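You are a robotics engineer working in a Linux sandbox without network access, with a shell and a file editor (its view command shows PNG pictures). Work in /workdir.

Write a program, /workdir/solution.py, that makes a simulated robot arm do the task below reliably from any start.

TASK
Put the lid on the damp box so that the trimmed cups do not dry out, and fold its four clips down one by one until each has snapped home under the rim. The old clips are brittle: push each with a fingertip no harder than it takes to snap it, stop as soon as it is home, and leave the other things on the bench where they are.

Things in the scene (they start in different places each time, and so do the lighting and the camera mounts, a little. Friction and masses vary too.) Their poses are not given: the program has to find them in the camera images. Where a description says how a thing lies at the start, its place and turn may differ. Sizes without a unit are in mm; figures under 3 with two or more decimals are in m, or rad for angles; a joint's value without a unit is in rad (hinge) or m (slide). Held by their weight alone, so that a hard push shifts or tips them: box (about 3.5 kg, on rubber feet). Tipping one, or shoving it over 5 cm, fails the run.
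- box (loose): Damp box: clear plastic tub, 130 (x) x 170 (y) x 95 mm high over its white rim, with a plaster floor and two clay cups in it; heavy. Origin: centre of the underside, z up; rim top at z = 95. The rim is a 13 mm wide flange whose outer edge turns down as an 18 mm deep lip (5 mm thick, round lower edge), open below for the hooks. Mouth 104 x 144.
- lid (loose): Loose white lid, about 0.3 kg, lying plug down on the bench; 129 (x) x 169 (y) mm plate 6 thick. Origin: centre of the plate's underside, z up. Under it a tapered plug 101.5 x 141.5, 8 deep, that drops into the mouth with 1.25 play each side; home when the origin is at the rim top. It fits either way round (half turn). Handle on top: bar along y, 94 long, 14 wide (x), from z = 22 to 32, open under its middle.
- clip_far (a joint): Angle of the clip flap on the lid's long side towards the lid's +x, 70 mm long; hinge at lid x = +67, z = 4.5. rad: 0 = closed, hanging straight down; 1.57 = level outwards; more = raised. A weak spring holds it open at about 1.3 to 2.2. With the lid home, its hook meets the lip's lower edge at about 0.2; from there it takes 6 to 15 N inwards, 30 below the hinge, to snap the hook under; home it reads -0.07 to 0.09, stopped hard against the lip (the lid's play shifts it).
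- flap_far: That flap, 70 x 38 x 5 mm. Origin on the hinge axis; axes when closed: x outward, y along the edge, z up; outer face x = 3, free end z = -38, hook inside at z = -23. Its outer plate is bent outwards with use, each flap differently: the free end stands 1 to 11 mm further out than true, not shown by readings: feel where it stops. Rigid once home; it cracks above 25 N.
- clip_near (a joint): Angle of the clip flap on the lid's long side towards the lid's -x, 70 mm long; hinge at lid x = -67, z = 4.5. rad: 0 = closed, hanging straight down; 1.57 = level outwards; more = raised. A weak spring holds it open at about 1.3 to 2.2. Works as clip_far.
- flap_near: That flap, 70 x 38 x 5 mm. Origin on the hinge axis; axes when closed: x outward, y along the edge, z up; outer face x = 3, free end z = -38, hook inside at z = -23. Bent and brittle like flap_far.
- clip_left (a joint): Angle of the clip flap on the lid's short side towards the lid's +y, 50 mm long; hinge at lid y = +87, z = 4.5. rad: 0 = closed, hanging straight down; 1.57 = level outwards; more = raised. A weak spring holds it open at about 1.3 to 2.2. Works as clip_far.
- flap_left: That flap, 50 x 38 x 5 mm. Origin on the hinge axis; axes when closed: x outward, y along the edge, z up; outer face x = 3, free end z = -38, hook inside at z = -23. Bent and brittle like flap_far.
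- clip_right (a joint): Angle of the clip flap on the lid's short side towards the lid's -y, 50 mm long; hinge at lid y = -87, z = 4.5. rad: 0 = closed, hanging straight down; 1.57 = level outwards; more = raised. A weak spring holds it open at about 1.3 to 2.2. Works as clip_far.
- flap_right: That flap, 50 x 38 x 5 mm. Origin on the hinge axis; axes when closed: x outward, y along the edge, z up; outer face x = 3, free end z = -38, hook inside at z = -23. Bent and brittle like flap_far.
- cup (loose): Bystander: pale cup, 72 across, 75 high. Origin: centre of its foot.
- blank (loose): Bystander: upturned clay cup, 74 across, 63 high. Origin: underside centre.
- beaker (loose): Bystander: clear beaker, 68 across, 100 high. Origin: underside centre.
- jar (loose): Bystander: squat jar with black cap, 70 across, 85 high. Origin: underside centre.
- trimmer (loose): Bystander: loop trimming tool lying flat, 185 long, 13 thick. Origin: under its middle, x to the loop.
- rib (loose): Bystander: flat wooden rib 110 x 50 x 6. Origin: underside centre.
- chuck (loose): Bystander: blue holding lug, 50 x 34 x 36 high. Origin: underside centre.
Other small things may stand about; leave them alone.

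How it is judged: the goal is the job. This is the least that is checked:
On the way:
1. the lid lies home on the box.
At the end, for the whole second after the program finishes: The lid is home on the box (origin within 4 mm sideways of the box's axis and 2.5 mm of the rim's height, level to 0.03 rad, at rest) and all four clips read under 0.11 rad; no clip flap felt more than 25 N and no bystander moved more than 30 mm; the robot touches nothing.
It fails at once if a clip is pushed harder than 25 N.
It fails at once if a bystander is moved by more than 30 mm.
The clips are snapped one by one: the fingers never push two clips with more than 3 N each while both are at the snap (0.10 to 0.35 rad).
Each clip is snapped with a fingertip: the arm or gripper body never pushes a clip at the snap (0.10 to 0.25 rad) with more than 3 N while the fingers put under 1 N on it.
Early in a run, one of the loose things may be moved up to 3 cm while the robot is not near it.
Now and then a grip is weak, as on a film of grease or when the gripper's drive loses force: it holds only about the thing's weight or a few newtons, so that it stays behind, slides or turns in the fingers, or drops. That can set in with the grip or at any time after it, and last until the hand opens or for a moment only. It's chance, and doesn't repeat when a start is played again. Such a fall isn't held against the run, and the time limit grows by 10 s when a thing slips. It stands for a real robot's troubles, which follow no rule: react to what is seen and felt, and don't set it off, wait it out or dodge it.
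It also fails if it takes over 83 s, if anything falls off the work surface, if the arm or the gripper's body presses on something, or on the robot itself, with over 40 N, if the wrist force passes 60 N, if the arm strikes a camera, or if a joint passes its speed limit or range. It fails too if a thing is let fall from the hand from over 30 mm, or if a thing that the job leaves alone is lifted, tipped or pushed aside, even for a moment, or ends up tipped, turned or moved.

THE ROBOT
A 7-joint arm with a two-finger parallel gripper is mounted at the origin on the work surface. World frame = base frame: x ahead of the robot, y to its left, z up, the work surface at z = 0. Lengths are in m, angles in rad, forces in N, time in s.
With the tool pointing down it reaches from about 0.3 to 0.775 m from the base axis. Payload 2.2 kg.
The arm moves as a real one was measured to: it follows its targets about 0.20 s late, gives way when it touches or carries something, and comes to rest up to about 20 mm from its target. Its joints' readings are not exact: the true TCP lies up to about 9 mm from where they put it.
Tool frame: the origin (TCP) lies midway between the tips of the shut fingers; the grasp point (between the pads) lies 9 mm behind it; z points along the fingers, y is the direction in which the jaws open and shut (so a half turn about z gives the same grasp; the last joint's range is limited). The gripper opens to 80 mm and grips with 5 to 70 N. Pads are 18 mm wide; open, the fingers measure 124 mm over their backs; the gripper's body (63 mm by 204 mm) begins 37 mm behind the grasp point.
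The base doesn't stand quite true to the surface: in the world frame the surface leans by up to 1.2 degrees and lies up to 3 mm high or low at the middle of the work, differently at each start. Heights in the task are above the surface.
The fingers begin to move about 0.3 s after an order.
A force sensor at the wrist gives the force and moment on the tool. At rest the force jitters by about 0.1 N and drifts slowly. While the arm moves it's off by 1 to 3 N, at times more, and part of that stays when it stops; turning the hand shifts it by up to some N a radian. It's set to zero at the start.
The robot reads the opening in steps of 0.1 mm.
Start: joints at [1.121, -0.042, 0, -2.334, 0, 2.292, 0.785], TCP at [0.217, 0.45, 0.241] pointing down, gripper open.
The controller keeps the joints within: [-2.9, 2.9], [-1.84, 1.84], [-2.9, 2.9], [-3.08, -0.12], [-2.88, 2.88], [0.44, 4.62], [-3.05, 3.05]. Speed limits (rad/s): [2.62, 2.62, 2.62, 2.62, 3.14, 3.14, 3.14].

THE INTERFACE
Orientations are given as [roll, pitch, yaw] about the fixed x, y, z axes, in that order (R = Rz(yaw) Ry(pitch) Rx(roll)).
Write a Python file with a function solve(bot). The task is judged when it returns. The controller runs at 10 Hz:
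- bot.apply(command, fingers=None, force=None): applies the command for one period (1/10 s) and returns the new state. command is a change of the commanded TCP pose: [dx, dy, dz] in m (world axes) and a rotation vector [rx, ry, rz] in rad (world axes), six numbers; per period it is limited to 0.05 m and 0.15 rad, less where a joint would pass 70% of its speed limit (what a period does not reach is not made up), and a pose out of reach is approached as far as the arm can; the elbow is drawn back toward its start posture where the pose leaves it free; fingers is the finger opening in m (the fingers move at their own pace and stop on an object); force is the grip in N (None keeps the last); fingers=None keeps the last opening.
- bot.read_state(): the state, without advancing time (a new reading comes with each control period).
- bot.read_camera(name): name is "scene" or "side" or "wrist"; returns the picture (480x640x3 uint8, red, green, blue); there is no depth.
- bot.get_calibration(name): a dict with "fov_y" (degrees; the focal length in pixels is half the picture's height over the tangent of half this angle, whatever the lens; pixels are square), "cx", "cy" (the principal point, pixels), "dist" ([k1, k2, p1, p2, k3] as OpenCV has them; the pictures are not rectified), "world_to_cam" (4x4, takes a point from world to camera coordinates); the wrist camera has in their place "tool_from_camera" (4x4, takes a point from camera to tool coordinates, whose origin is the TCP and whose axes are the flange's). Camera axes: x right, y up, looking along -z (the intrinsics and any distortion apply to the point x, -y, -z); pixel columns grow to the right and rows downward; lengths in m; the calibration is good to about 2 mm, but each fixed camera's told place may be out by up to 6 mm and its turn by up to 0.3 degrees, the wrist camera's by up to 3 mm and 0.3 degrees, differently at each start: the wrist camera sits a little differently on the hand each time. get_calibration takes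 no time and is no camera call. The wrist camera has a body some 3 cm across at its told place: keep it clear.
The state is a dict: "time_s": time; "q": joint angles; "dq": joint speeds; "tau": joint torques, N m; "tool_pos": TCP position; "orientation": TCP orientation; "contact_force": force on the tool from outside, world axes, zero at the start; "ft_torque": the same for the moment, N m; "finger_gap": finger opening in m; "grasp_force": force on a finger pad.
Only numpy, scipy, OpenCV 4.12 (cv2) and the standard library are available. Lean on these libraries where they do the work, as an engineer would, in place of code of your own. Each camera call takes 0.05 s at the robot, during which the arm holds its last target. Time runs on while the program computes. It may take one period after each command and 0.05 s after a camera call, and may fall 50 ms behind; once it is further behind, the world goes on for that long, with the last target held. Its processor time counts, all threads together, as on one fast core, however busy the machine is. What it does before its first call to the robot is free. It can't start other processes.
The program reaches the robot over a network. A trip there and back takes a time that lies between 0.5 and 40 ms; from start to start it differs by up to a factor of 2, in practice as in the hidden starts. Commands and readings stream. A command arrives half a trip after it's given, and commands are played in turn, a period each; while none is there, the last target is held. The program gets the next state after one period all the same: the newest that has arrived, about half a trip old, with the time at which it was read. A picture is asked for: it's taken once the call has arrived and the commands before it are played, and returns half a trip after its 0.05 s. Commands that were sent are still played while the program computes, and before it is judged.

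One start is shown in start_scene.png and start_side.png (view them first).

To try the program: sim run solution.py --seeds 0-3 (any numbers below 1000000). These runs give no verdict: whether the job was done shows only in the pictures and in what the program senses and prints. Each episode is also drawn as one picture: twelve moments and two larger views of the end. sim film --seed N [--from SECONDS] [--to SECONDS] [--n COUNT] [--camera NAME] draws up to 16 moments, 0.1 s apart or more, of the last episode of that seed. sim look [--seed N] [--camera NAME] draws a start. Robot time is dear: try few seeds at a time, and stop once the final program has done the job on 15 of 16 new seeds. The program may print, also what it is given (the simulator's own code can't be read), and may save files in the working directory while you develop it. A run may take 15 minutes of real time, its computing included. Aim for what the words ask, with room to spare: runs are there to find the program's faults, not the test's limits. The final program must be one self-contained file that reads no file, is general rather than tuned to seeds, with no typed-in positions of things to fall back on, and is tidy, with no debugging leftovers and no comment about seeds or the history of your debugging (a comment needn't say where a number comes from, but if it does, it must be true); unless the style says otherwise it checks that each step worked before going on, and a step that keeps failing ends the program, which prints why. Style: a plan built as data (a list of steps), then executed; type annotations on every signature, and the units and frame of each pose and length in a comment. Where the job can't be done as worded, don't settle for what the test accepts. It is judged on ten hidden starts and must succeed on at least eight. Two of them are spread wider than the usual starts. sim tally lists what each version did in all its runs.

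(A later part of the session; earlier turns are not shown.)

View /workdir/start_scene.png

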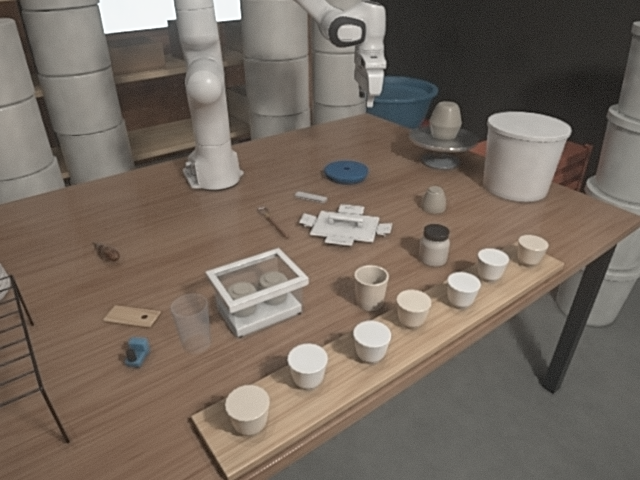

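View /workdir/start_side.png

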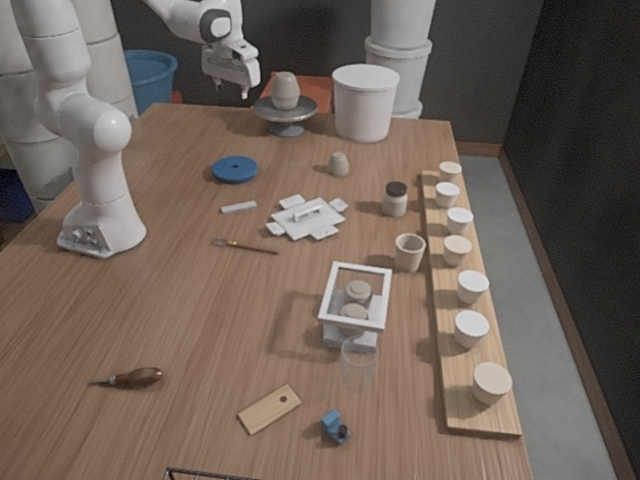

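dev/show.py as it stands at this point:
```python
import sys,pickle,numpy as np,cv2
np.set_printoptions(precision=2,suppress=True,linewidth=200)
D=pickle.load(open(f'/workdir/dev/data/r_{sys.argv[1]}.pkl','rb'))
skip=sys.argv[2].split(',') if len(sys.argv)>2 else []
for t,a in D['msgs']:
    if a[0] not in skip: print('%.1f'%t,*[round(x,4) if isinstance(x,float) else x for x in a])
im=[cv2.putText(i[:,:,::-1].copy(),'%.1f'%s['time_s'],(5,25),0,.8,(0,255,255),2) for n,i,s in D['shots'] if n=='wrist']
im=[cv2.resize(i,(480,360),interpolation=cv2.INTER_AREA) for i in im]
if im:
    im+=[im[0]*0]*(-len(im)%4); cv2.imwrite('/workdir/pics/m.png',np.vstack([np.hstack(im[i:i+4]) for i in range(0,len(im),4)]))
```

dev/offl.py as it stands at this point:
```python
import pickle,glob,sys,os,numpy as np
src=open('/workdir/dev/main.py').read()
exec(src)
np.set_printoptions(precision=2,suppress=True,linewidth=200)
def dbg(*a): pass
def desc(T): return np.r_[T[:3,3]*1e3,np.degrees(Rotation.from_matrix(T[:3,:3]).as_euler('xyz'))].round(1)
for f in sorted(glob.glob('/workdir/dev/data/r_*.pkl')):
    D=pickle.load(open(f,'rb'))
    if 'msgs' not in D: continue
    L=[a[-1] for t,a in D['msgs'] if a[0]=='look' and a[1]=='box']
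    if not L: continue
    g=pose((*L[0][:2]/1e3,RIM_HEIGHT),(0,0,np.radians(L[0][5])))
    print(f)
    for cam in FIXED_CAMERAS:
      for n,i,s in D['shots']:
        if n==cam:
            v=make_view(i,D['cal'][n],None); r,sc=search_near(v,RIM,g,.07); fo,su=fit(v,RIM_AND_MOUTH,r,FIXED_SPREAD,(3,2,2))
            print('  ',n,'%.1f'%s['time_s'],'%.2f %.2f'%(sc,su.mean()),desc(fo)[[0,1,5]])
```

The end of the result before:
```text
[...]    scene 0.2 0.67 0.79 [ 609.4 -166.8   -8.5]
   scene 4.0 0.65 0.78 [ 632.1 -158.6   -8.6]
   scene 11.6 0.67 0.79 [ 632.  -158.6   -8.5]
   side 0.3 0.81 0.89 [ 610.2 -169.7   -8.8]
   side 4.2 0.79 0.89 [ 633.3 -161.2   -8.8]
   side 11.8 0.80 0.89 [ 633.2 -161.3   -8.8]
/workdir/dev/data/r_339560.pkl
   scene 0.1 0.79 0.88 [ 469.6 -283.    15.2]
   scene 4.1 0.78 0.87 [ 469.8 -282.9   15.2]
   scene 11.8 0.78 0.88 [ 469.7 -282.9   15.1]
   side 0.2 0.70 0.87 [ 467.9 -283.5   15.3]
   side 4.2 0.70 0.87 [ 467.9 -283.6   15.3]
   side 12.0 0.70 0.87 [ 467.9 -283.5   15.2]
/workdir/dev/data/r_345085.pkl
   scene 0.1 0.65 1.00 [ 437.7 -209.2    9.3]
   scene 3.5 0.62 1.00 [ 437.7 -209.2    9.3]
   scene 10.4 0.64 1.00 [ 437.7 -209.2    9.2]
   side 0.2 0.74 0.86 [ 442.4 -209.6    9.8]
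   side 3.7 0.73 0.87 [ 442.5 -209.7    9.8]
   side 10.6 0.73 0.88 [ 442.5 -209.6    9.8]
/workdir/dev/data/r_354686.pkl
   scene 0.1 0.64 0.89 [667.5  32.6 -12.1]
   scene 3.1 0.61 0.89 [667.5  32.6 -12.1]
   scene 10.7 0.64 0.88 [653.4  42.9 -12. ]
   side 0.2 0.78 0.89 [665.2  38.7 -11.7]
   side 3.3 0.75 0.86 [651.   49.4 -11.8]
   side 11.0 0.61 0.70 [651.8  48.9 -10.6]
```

```bash
cd /workdir && cat > dev/inj.sh <<'E'
# usage: inj.sh seeds delay_s : opens the fingers briefly delay_s after the first grip
cd /workdir; cat dev/main.py dev/rec.py > dev/try.py
cat >> dev/try.py <<P
_ap=Rec.apply
def apply(s,c,**k):
    if not hasattr(s,'g') and s.log and s.log[-1][2]['grasp_force']>30: s.g=len(s.log)
    if hasattr(s,'g'):
        n=len(s.log)-s.g-round($2*10)
        if n==0: k=dict(fingers=0.022,force=60); dbg('INJECT')
        if n==${3:-4}: k=dict(fingers=0.0,force=60)
    return _ap(s,c,**k)
Rec.apply=apply
P
sim run dev/try.py --seeds $1 | grep -v -e 'printed:' | sed 's/(forces smoothed.*limit)//' | tee dev/last.txt; python3 dev/sum.py $(awk '$1=="key"{print $2}' dev/last.txt)
E
bash dev/inj.sh 14 0.6
```

```text
seed 14: ran (71.11 s, 1.62 s of it while the program computed)
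  peaks : {'wrist_N': 8.79, 'joint_speed': 0.53}
    The box has been moved.
    14.2 s: could not lift the lid: the lid slipped out of the fingers.
    Done after 69.7 s: the lid is home and all four clips snapped.
    key 339095 t 69.6583
seed 14 drawn, picture: /workdir/pics/film_30_14.png
1 run
== 339095 rim [array([ 638. , -258.4,  103.1,   -1.7,    0.1,   12.7])]
  rub n 1 first [ 0.7  1.3 -0.9] last [ 0.7  1.3 -0.9]
  4.2 follow [-14.5   4.8   0.    0.    0.    1.1] 0.9184848484848485 0.9095454545454547
  17.1 again [569.7  27.5  16.1   0.    0.  -97.5] 0.9061367511749268
  32.7 lid on rim [-3.4 -2.5 -1.7 -2.8  5.8 -5.9] [1. 1. 1. 1.]
  left  foldx 26 touch [ 14.6   0.4 -26.1] stop [  8.2   0.4 -28.6] travel 7.0 peak 5.6 end 7.3 minFz 1.3 n 13 jump 3.1
  right foldx 23 touch [  9.1   1.2 -30.3] stop [  2.3   1.3 -32.3] travel 6.6 peak 6.6 end 7.1 minFz -0.6 n 13 jump 3.6
  near  foldx 25 touch [ 10.1  -0.9 -28.9] stop [  3.2  -0.7 -31.1] travel 7.0 peak 6.8 end 8.3 minFz 1.4 n 13 jump 3.5
  [left 0.40 0.68]  [right 0.40 0.69]  [near 0.40 0.64]  [far 0.43 0.69]  69.7 lid on rim [-3.3 -2.5 -2.4 -3.5  5.2 -6.3] [1. 1. 1. 1.]
  far   foldx 26 touch [ 16.4   0.5 -25.1] stop [ 11.    0.3 -29.8] travel 6.7 peak 5.0 end 5.4 minFz 0.2 n 11 jump 3.5
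```

```bash
cd /workdir && python3 dev/show.py 339095 push,near,fold,seat; cp pics/m.png pics/a.png
```

View /workdir/pics/film_30_14.png

```text
0.0 pads [-1.24  0.51 -0.53] [1.  1.  1.  1.  1.  0.6]
0.0 survey [ 650. -255.   95.    0.    0.   15.] 0.7445 [550.   35.    8.    0.    0.   82.5] 0.9023
0.0 sight 0.7264 [1.   0.75 0.95 0.97] [ 646.1 -250.6   95.    -0.    -0.    12.4]
0.0 sight 0.7665 [1.   1.   0.56 0.78] [ 652.2 -255.7   95.    -0.    -0.    12.6]
4.2 look box 0.6737 [1. 1. 1. 1.] [ 638.  -258.3  103.4   -1.6    0.    12.7]
4.2 sight 0.6801 [1.   0.72 0.93 0.99] [ 631.6 -245.9   95.    -0.    -0.    12.5]
4.2 sight 0.8018 [1.   1.   0.56 0.84] [ 637.5 -251.1   95.    -0.    -0.    12.5]
4.2 follow [-14.5    4.77   0.     0.     0.     1.11] 0.9185 0.9095
6.0 look box 0.7915 [0.82 1.   1.   1.  ] [ 638.  -258.4  103.1   -1.7    0.1   12.7]
6.0 sight 0.6941 [1.   0.71 0.99 0.94] [ 631.6 -245.9   95.    -0.    -0.    12.4]
6.0 sight 0.8095 [1.   1.   0.56 0.79] [ 637.5 -251.1   95.    -0.    -0.    12.5]
6.0 follow [-0.03 -0.02 -0.    0.   -0.   -0.42] 0.9095 0.9102
9.8 look lid 0.88 [1. 1. 1. 1.] [555.9  29.5  10.7   1.   -0.6 -97.8]
11.7 settle 6 [-1.47 -0.51 -1.31  0.12  2.63 -1.84]
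12.5 grasp 0.0135 59.9996 [-0.37  0.42  0.9 ]
13.0 INJECT
17.1 again [569.7  27.5  16.1   0.    0.  -97.5] 0.9061
19.5 look lid 0.8627 [1. 1. 1. 1.] [566.6  32.1  11.1   1.1  -0.7 -97.2]
21.5 settle 6 [ 0.83 -0.5   0.02 -6.36 -2.07 -3.33]
22.3 grasp 0.0135 60.0001 [-0.17  0.39  0.48]
24.0 in hand [  -2.     0.1   18.4 -179.7    0.2   90. ] [-1.04  0.92 -0.76  0.51 -1.65  1.59] [0.55 0.4  1.   0.  ] [ 0.07  0.14 -3.05] 0.0135 60.0002
24.0 sight 0.7085 [1.   0.81 1.   0.96] [ 631.6 -245.9   95.    -0.    -0.    12.4]
24.0 sight 0.8169 [1.   1.   0.56 0.85] [ 637.4 -251.    95.    -0.     0.    12.5]
24.0 follow [-0.02 -0.02 -0.   -0.   -0.   -0.74] 0.9095 0.9442
27.1 in hand [  -2.     0.1   18.3 -179.9   -0.2   90.1] [ 0.03 -0.01  0.06 -3.62  6.67 -1.81] [0.57 0.4  0.94 0.  ] [-0.09  0.04 -3.21] 0.0135 59.9999
30.4 rub [ 0.75  1.28 -0.94  0.09  2.54 -1.97] [-1.45  0.61  3.79] [ 0.11  0.38 -0.03]
32.7 lid on rim [-3.41 -2.52 -1.69 -2.82  5.78 -5.9 ] [1. 1. 1. 1.]
32.7 clip left
36.0 settle 5 [-0.25 -0.89 -0.85 -4.32  3.43 -4.83]
37.3 settle 2 [ 1.53 -0.8  -1.3  -2.85 -4.29 -2.46]
41.5 clip right
43.7 settle 3 [-1.8   0.15 -1.12 -0.81 -0.86  4.97]
44.9 settle 1 [ 0.28 -1.96  1.64 -9.53 -4.37 -0.24]
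49.8 clip near
53.2 settle 4 [-0.26 -2.52  0.38 -1.67  4.54 -1.74]
54.6 settle 3 [ 1.05 -1.44 -1.39 -2.43 -2.59  5.68]
59.2 clip far
62.0 settle 6 [-3.21  0.55 -3.05 -1.56  8.46 -2.42]
63.5 settle 4 [ 0.26 -0.39  2.56  7.46 -5.86 -0.11]
69.7 flaps left 0.4 [198.99 194.46 190.46] [108.34  85.94  70.96]
69.7 flaps right 0.4 [197.46 193.34 189.34] [147.06 117.86  97.9 ]
69.7 flaps near 0.4 [194.64 190.4  186.64] [83.44 63.94 51.38]
69.7 flaps far 0.4322 [202.21 197.62 193.28] [146.   116.19  96.  ]
69.7 lid on rim [-3.31 -2.5  -2.4  -3.54  5.23 -6.3 ] [1. 1. 1. 1.]
```

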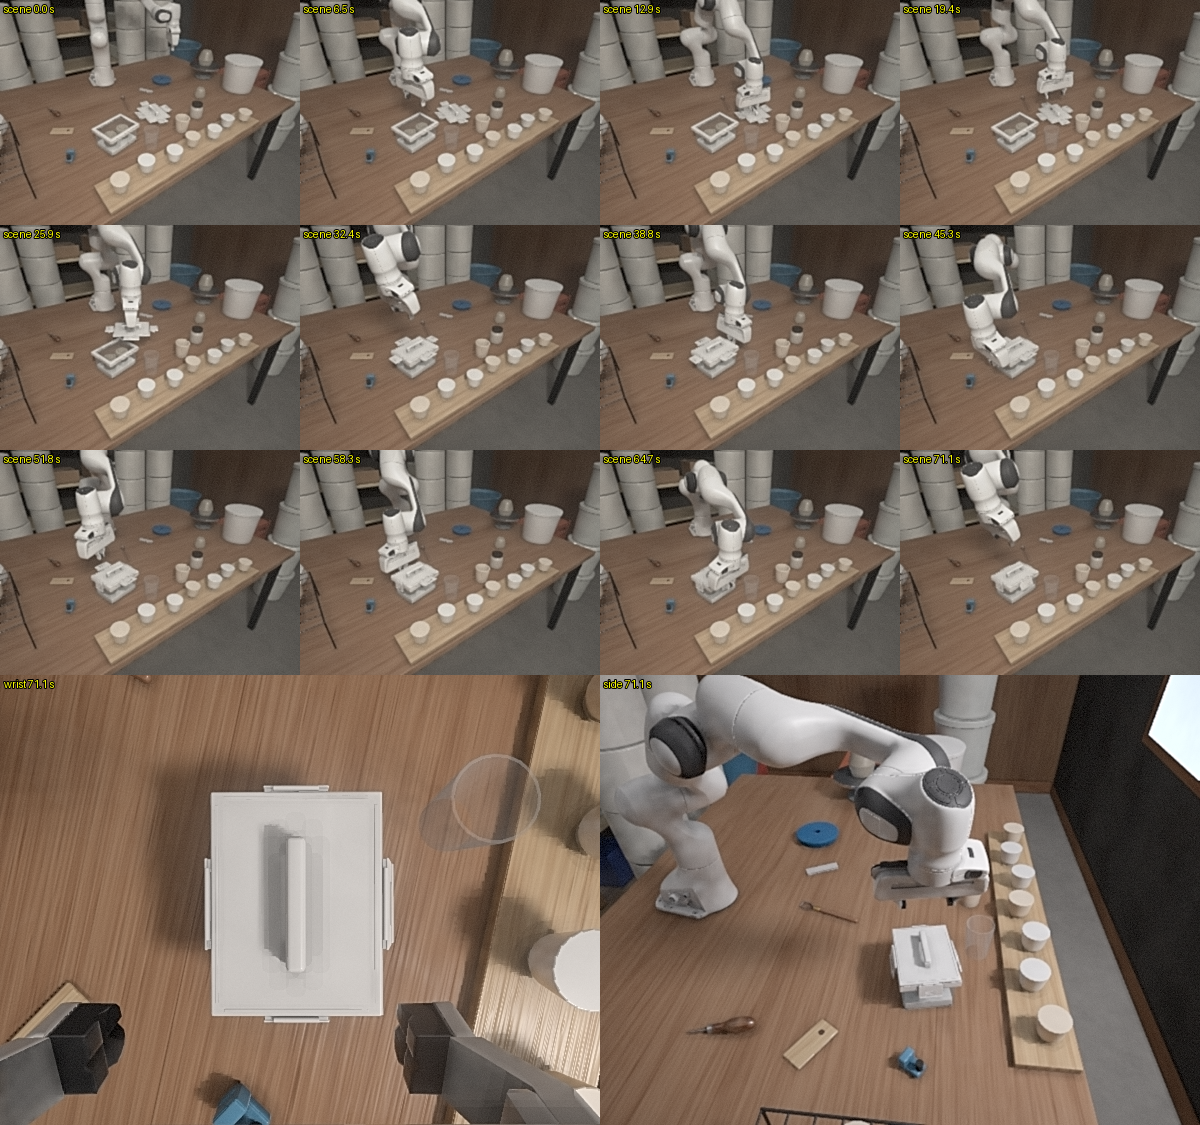

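```bash
cd /workdir && bash dev/inj.sh 15,16 2.6
```

```text
seed 15: ran (41.12 s, 2.13 s of it while the program computed)
  peaks : {'wrist_N': 4.2, 'joint_speed': 0.49}
    13.9 s: could not carry the lid: the lid slipped out of the fingers.
    19.0 s: could not measure the lid: the wrist camera does not see the lid.
    27.0 s: could not grasp the lid: the handle is not between the fingers.
    33.6 s: could not measure the lid: the lid's edges do not fit its shape.
    39.6 s: could not measure the lid: the lid's edges do not fit its shape.
    Giving up.
    key 347480 t 39.55
seed 16: ran (70.62 s, 1.63 s of it while the program computed)
  peaks : {'wrist_N': 8.76, 'joint_speed': 0.44}
    15.2 s: could not carry the lid: the lid slipped out of the fingers.
    Done after 69.3 s: the lid is home and all four clips snapped.
    key 342881 t 69.2417
seed 15 drawn, picture: /workdir/pics/film_32_15.png
seed 16 drawn, picture: /workdir/pics/film_32_16.png
2 run
== 347480 rim [array([546. , 274.5, 101.8,   0.3,  -1. , -15.3])]
  16.7 again [536.6 259.5  14.8   0.    0.   30. ] 0.5798684358596802
  21.7 again [546.5 268.9 105.8   0.    0.  -15. ] 0.5511468052864075
  30.1 again [551.1 294.3  14.8   0.    0.   30. ] 0.5632351040840149
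  36.4 again [552.6 295.1  14.8   0.    0.   30. ] 0.5585778951644897
== 342881 rim [array([ 598. , -260.3,  105. ,   -1.7,    0.1,   -4.8])]
  rub n 1 first [ 1.   1.2 -0.9] last [ 1.   1.2 -0.9]
  17.8 again [581.8 -70.1  18.    0.    0.   60. ] 0.5678711533546448
  25.4 in hand [   1.8   -0.4   17.7 -179.8   -0.1   90.3] [0.6 3.3 0.5 2.  2.9 3.4] [0.6 0.2 1.  0. ] [-0.2 -0.2 -2.7] 0.0135 59.9948126077652
  33.2 lid on rim [-2.  -3.1 -2.2  8.   7.3  0.3] [1. 1. 1. 1.]
  left  foldx 25 touch [ 16.    1.3 -24.1] stop [ 10.2   1.  -27.1] travel 6.8 peak 5.9 end 6.5 minFz 0.8 n 13 jump 3.0
  right foldx 23 touch [ 13.8   2.3 -27. ] stop [  7.4   2.3 -29.8] travel 6.9 peak 6.2 end 6.6 minFz 2.2 n 16 jump 3.4
  near  foldx 26 touch [ 12.4  -0.8 -27.3] stop [  7.1  -0.7 -29.9] travel 5.8 peak 4.9 end 8.5 minFz 0.6 n 10 jump 2.5
  [left 0.43 0.68]  [right 0.40 0.80]  [near 0.40 0.67]  [far 0.40 0.72]  69.2 lid on rim [-1.8 -3.2 -2.6 10.5  5.7 -0.2] [1. 1. 1. 1.]
  far   foldx 22 touch [ 18.2  -0.9 -28.8] stop [ 10.6  -0.7 -32.7] travel 7.5 peak 6.9 end 6.7 minFz -1.3 n 15 jump 3.7
```

View /workdir/pics/film_32_15.png

```bash
cd /workdir && python3 dev/show.py 342881 push,near,fold,seat,sight,settle,flaps; cp pics/m.png pics/b.png; python3 dev/show.py 347480 push,near,fold,seat,sight; cp pics/m.png pics/a.png
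```

View /workdir/pics/a.png

View /workdir/pics/b.png

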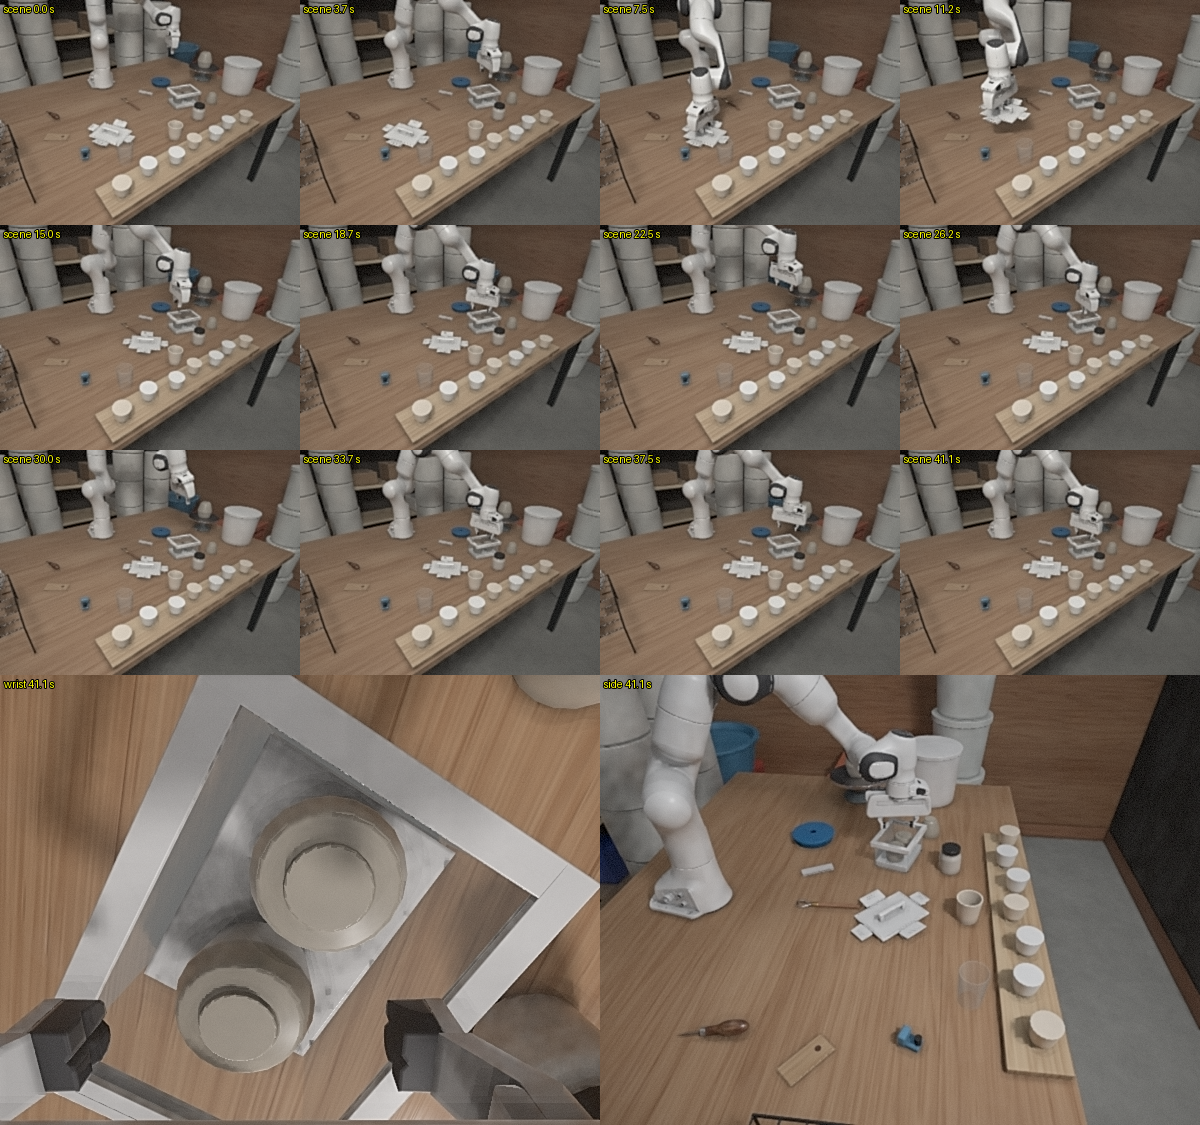

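```text
0.0 pads [-1.44 -0.8  -1.47] [1.  1.  1.  1.  1.  0.6]
0.0 survey [ 600.  -250.    95.     0.     0.    -7.5] 0.741 [565.  215.    8.    0.    0.  -52.5] 0.8517
4.2 look box 0.5673 [0.94 1.   1.   1.  ] [ 598.  -260.3  105.    -1.7    0.1   -4.8]
4.2 follow [ 0.08  0.01  0.    0.    0.   -1.15] 0.9288 0.9242
7.7 look lid 0.7848 [1. 1. 1. 1.] [566.  240.8  12.2  -0.3  -1.  -48.6]
10.4 grasp 0.0135 59.9998 [ 0.16 -0.52  1.  ]
12.1 in hand [  -0.5    0.1   17.4 -180.     0.3   90.1] [ 0.8   1.1  -0.34 -1.1   1.05  0.2 ] [0.55 0.24 0.97 0.  ] [-0.6   0.06 -2.66] 0.0135 59.9998
12.1 follow [ 0.02 -0.03  0.    0.    0.   -0.  ] 0.9288 0.9214
13.4 INJECT
17.8 again [581.8 -70.1  18.    0.    0.   60. ] 0.5679
20.4 look lid 0.831 [1.   0.95 1.   1.  ] [580.7 -35.5  13.5  -1.2  -1.1 -25.7]
23.7 grasp 0.0135 59.993 [-1.62  0.17  4.74]
25.4 in hand [   1.8   -0.4   17.7 -179.8   -0.1   90.3] [0.59 3.28 0.53 1.97 2.95 3.38] [0.57 0.19 0.97 0.  ] [-0.23 -0.16 -2.68] 0.0135 59.9948
25.4 follow [ 0.03 -0.01  0.    0.    0.   -1.36] 0.9288 0.9321
27.6 in hand [   1.9   -0.5   17.6 -179.9   -0.1   90.3] [-0.05  0.06  0.04 -0.97  0.55 -1.29] [0.57 0.19 0.94 0.  ] [ 0.15 -0.04 -3.  ] 0.0135 59.9928
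30.9 rub [ 0.98  1.23 -0.9   1.89  1.    3.56] [-2.38  0.95  5.31] [ 0.14  0.43 -0.02]
33.2 lid on rim [-1.99 -3.05 -2.19  7.96  7.3   0.31] [1. 1. 1. 1.]
33.2 clip left
41.2 clip right
49.3 clip near
57.6 clip far
69.2 lid on rim [-1.83 -3.22 -2.64 10.51  5.72 -0.18] [1. 1. 1. 1.]
0.0 pads [ 0.66 -2.86 -1.65] [1.  1.  1.  1.  1.  0.5]
0.0 survey [540. 280.  95.   0.   0. -15.] 0.6791 [ 575. -250.    8.    0.    0.  -60.] 0.8956
2.7 look box 0.7509 [0.87 1.   1.   0.97] [546.  274.5 101.8   0.3  -1.  -15.3]
2.7 follow [ 0.2   0.06  0.    0.   -0.   -0.39] 0.9612 0.9759
6.3 look lid 0.7992 [0.57 1.   1.   0.97] [ 557.  -275.7    5.9   -0.1    0.1  -61.7]
8.3 settle 6 [-0.03 -0.37  0.04 -2.25  0.07 -4.66]
9.1 grasp 0.0135 59.9908 [ 0.24 -0.19  2.75]
10.9 in hand [ -0.6  -0.1  17.6 179.9   0.4  90.3] [ 0.64  1.68 -0.85 -3.69  1.76  1.14] [0.55 0.1  0.94 0.  ] [ 0.08 -0.11 -2.93] 0.0135 59.9909
10.9 follow [ 0.1  -0.03  0.   -0.   -0.   -0.61] 0.9612 0.9724
12.1 INJECT
16.7 again [536.6 259.5  14.8   0.    0.   30. ] 0.5799
21.7 again [546.5 268.9 105.8   0.    0.  -15. ] 0.5511
23.4 look lid 0.5206 [0.88 1.   1.   1.  ] [546.6 274.2  98.3   0.4  -0.6 -15.4]
25.4 settle 6 [ 0.34 -0.2  -0.4  -4.46 -2.64 -2.15]
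27.0 grasp 0.0004 0.0 [-0.29  0.28  0.24]
30.1 again [551.1 294.3  14.8   0.    0.   30. ] 0.5632
32.2 look lid 0.505 [0.05 0.19 0.06 0.06] [547.8 268.4  19.8  -0.3   0.1  18.3]
33.5 look lid 0.5436 [0.05 0.12 0.03 0.16] [530.4 288.    8.4   0.1   0.2 -54.2]
36.4 again [552.6 295.1  14.8   0.    0.   30. ] 0.5586
38.2 look lid 0.5188 [0.1  0.05 0.09 0.06] [533.8 270.9   3.8  -0.   -0.1  10.8]
39.5 look lid 0.5397 [0.24 0.1  0.09 0.12] [529.1 291.1   4.    0.2   0.1 -56.3]
```

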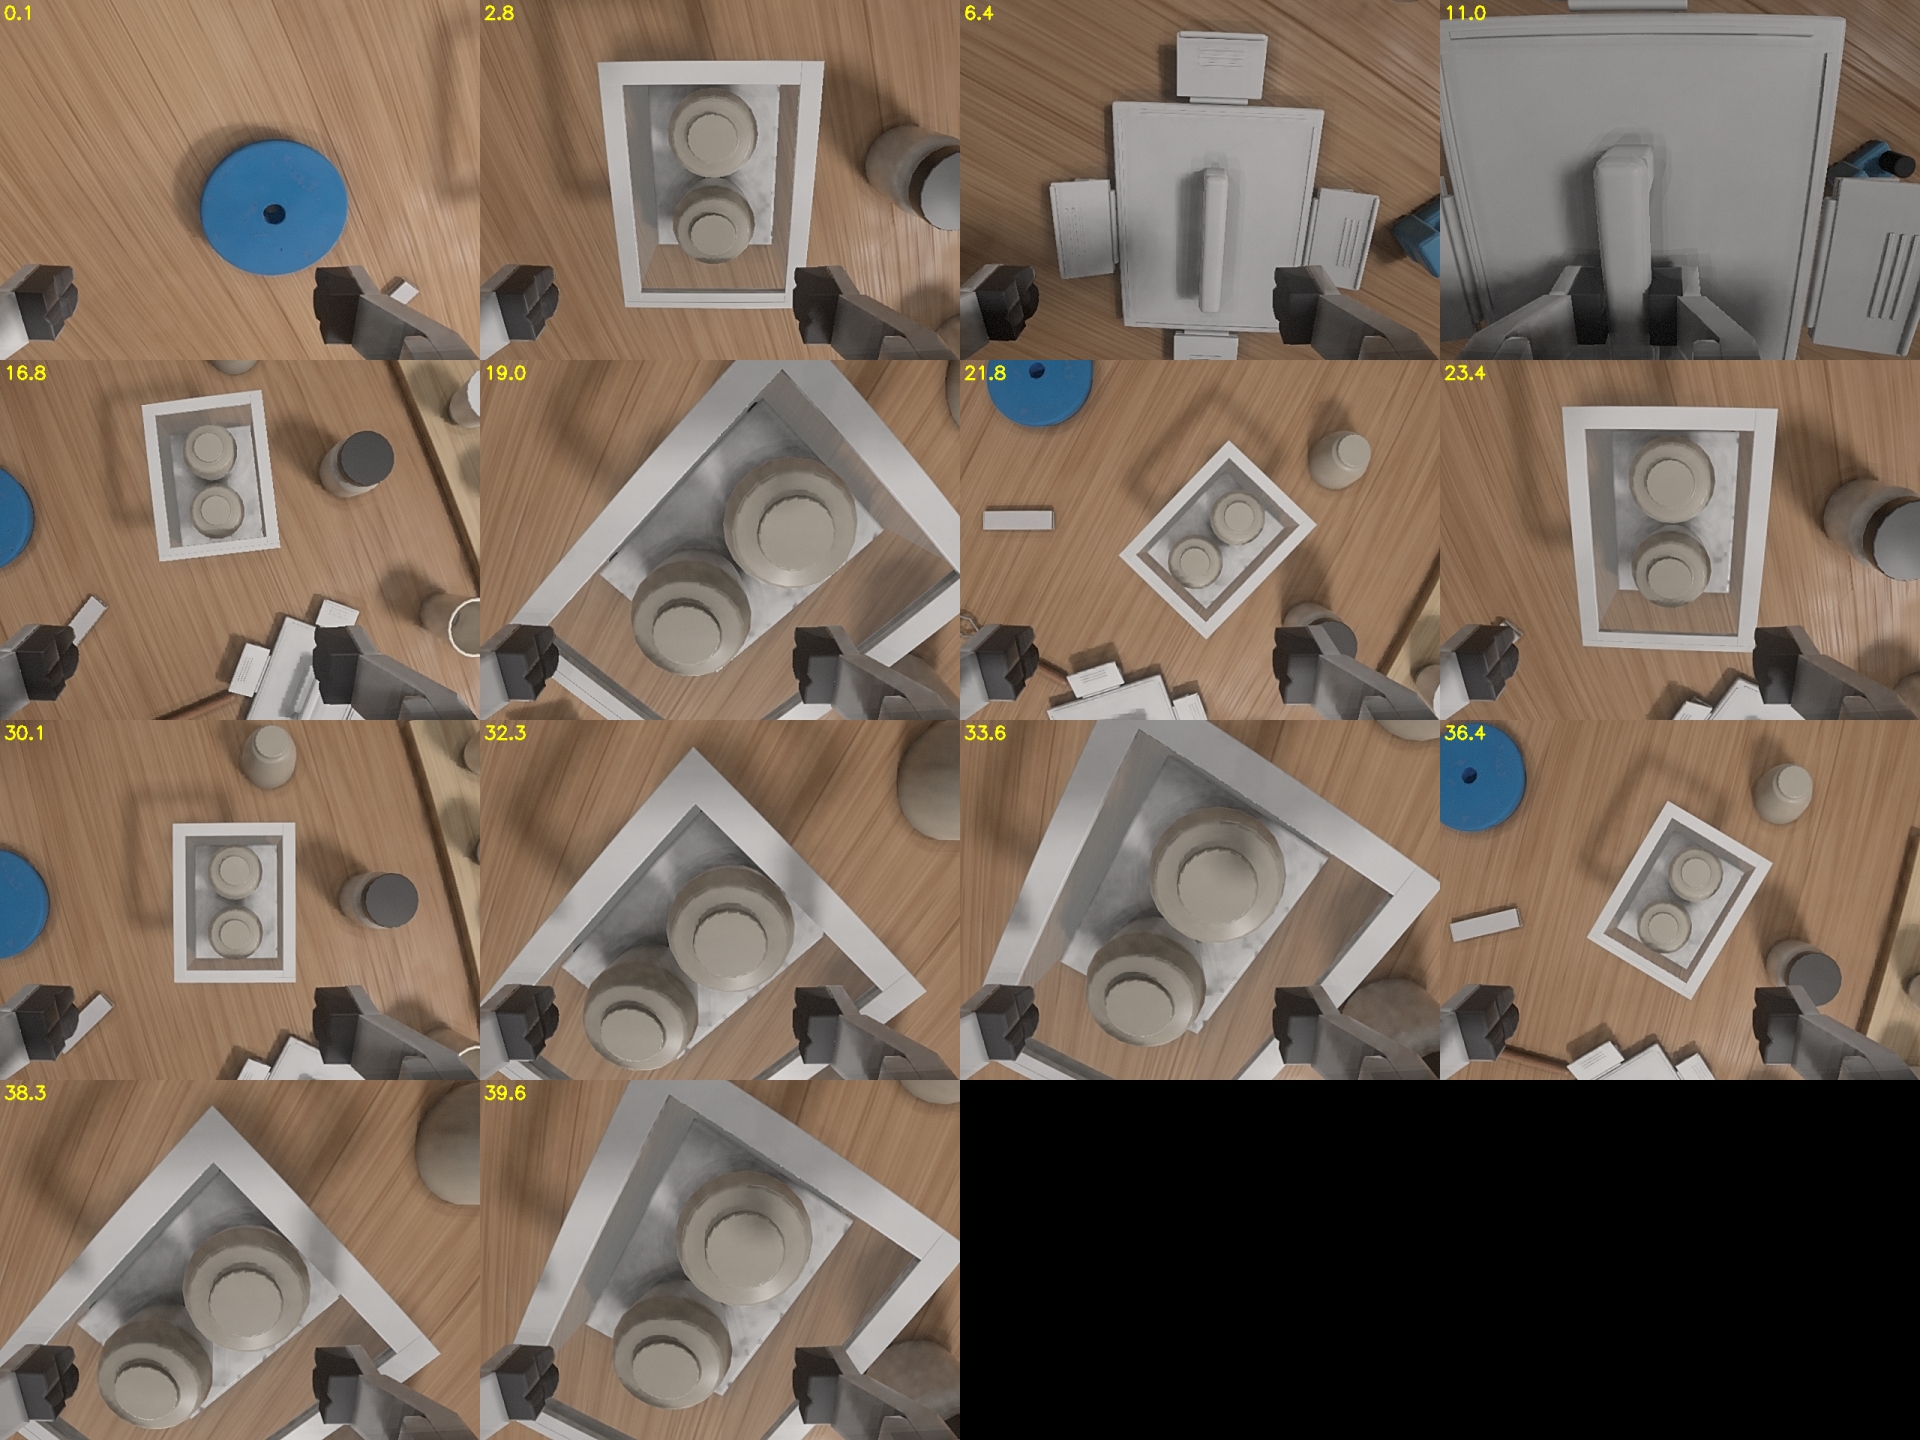

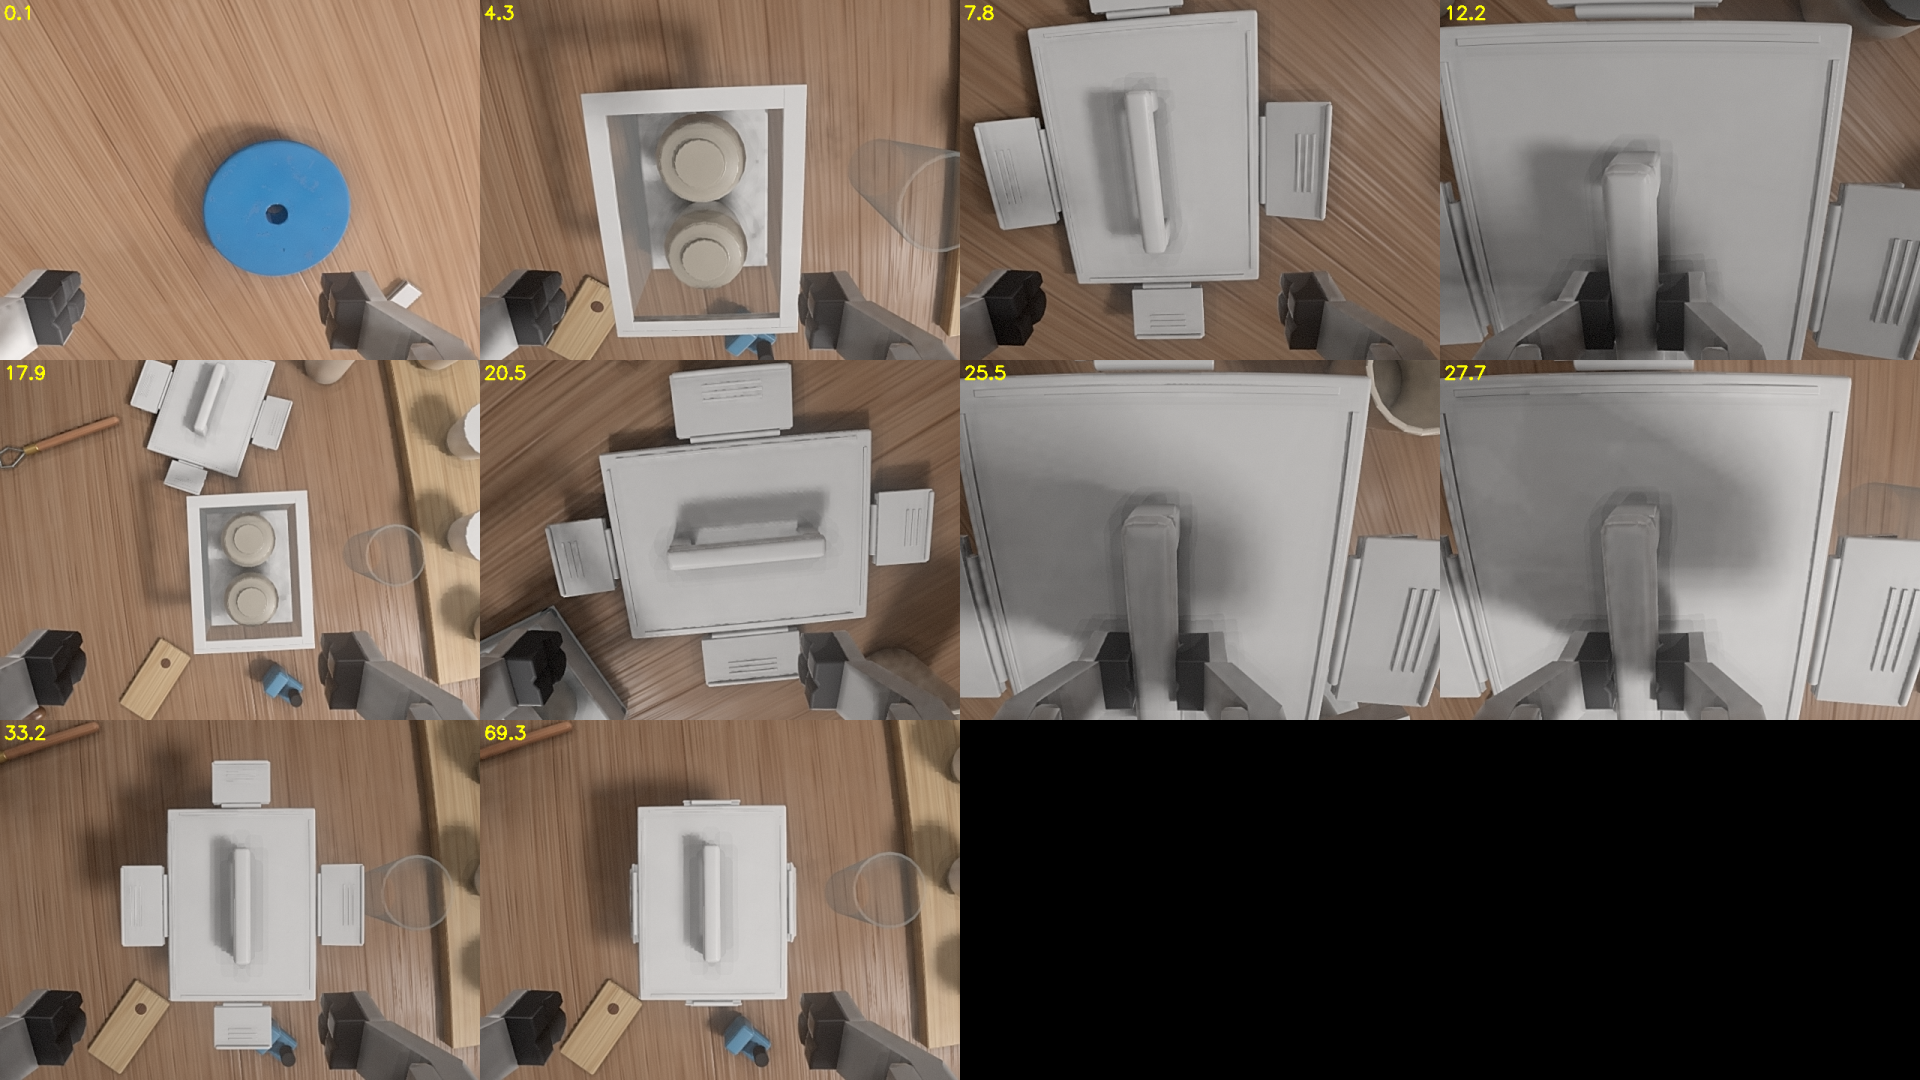

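```bash
cd /workdir && cat > dev/offl2.py <<'E'
import pickle,glob,sys,os,time,numpy as np
exec(open('/workdir/dev/main.py').read(),globals())
np.set_printoptions(precision=0,suppress=True,linewidth=200)
def desc(T): return np.r_[T[:2,3]*1e3,np.degrees(yaw_of(T))].round(0)
for f in sorted(glob.glob('/workdir/dev/data/r_*.pkl')):
    D=pickle.load(open(f,'rb'))
    if 'msgs' not in D: continue
    S=[x for x in D['shots'] if x[0]!='wrist']; print(f)
    for a,b in zip(S[::2],S[1::2]):
        vs=[make_view(i,D['cal'][n],None) for n,i,s in (a,b)]
        out=[]
        t=time.process_time()
        for v,sl in ((vs,2),(vs[:1],0),(vs[1:],0)):
            p,sc=search(v,LID,PLUG_DEPTH,*BENCH,sl); out+=[desc(p),'%.2f'%sc]
        print('  %.1f'%a[2]['time_s'],'held' if a[2]['grasp_force']>5 else '    ',*out,'cpu %.2f'%(time.process_time()-t))
E
python3 dev/offl2.py
```

```text
/workdir/dev/data/r_311648.pkl
  0.1      [470. 305. -22.] 0.85 [485. 295. -22.] 0.85 [460. 310. -22.] 0.89 cpu 0.15
  3.4      [ 520. -105.   22.] 0.58 [505. 305. -22.] 0.86 [ 510. -105.   22.] 0.62 cpu 0.15
  10.8 held [ 520. -105.   22.] 0.59 [ 530. -120.    7.] 0.60 [ 510. -100.   22.] 0.62 cpu 0.15
/workdir/dev/data/r_317404.pkl
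  0.1      [ 535. -230.   38.] 0.86 [ 535. -225.   38.] 0.86 [ 535. -230.   38.] 0.87 cpu 0.19
  2.6      [ 535. -230.   38.] 0.86 [ 535. -225.   38.] 0.85 [ 535. -230.   38.] 0.86 cpu 0.15
  10.1 held [470. 205. -82.] 0.47 [455. 215.  22.] 0.61 [530. 175.  15.] 0.53 cpu 0.15
/workdir/dev/data/r_324034.pkl
  0.1      [515. -70. -30.] 0.87 [510. -70. -30.] 0.85 [520. -70. -30.] 0.90 cpu 0.15
  2.6      [515. -70. -30.] 0.87 [510. -70. -30.] 0.85 [520. -70. -30.] 0.90 cpu 0.15
  9.6 held [560. 305.  22.] 0.45 [325. 135.   7.] 0.59 [505.  80. -45.] 0.56 cpu 0.18
/workdir/dev/data/r_324541.pkl
  0.1      [ 475. -140.  -68.] 0.88 [ 470. -140.  -68.] 0.87 [ 480. -145.  -68.] 0.91 cpu 0.15
  52.2      [485. 310.  30.] 0.47 [415. 280. -22.] 0.56 [500. 330.  22.] 0.72 cpu 0.15
/workdir/dev/data/r_331476.pkl
  0.2      [525. 165.  68.] 0.87 [520. 170.  68.] 0.85 [525. 165.  68.] 0.88 cpu 0.15
  4.0      [525. 165.  68.] 0.67 [520. 170.  68.] 0.84 [675. 445.  22.] 0.57 cpu 0.15
  11.6 held [ 620. -135.   15.] 0.55 [ 625. -145.  -68.] 0.59 [550. 335. -75.] 0.56 cpu 0.14
/workdir/dev/data/r_339095.pkl
  0.1      [550.  35.  82.] 0.90 [550.  35.  82.] 0.89 [550.  25.  82.] 0.92 cpu 0.14
  0.3      [550.  35.  82.] 0.90 [550.  35.  82.] 0.89 [550.  25.  82.] 0.92 cpu 0.15
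  4.5      [545.  35.  82.] 0.78 [550.  35.  82.] 0.88 [545.  25.  82.] 0.69 cpu 0.16
  6.3      [545.  35.  82.] 0.73 [550.  35.  82.] 0.88 [665. 275. -82.] 0.65 cpu 0.17
  24.1 held [ 635. -245.   15.] 0.52 [ 625. -240.   15.] 0.59 [560. 210.  82.] 0.63 cpu 0.14
/workdir/dev/data/r_339560.pkl
  0.1      [625. 120. -82.] 0.87 [625. 120. -82.] 0.85 [620. 115. -82.] 0.88 cpu 0.14
  4.1      [615. 100. -82.] 0.83 [615. 105. -82.] 0.83 [615. 100. -82.] 0.84 cpu 0.15
  11.8 held [ 450. -275.   38.] 0.54 [475. 295.   7.] 0.59 [635. 295.   7.] 0.66 cpu 0.15
/workdir/dev/data/r_342881.pkl
  0.1      [565. 215. -53.] 0.85 [565. 215. -53.] 0.84 [560. 210. -53.] 0.87 cpu 0.15
  0.4      [565. 215. -53.] 0.85 [565. 215. -53.] 0.84 [560. 210. -53.] 0.87 cpu 0.14
  4.5      [580. 255. -45.] 0.61 [565. 245. -53.] 0.83 [ 580. -235.   22.] 0.62 cpu 0.15
  12.3 held [ 585. -235.   22.] 0.61 [ 590. -240.  -68.] 0.62 [ 580. -235.   22.] 0.62 cpu 0.14
  25.5 held [ 585. -235.   22.] 0.61 [ 590. -240.  -68.] 0.62 [ 580. -235.   22.] 0.62 cpu 0.14
/workdir/dev/data/r_345085.pkl
  0.1      [500. 190.  53.] 0.86 [500. 190.  53.] 0.85 [500. 185.  53.] 0.88 cpu 0.15
  3.5      [490. 210.  53.] 0.83 [490. 210.  53.] 0.86 [490. 210.  53.] 0.79 cpu 0.14
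  10.4 held [ 425. -200.   38.] 0.56 [ 425. -205.  -60.] 0.59 [480. 375.  82.] 0.57 cpu 0.14
/workdir/dev/data/r_347480.pkl
  0.1      [ 575. -250.  -60.] 0.90 [ 580. -250.  -60.] 0.88 [ 570. -250.  -60.] 0.91 cpu 0.14
  0.3      [ 575. -250.  -60.] 0.90 [ 580. -250.  -60.] 0.88 [ 570. -250.  -60.] 0.91 cpu 0.15
  3.0      [ 560. -275.  -60.] 0.89 [ 565. -275.  -60.] 0.88 [ 555. -275.  -60.] 0.91 cpu 0.17
  11.1 held [515. 310.  15.] 0.53 [ 435. -135.   -7.] 0.58 [510. 320.  22.] 0.58 cpu 0.16
/workdir/dev/data/r_354686.pkl
  0.1      [ 570. -220.  -68.] 0.88 [ 575. -220.  -68.] 0.87 [ 570. -215.  -68.] 0.89 cpu 0.16
  3.1      [ 570. -220.  -68.] 0.88 [ 575. -220.  -68.] 0.87 [ 570. -215.  -68.] 0.89 cpu 0.16
  10.7 held [ 460. -110.   68.] 0.44 [640.  60. -75.] 0.58 [530. 475.   7.] 0.51 cpu 0.16
```

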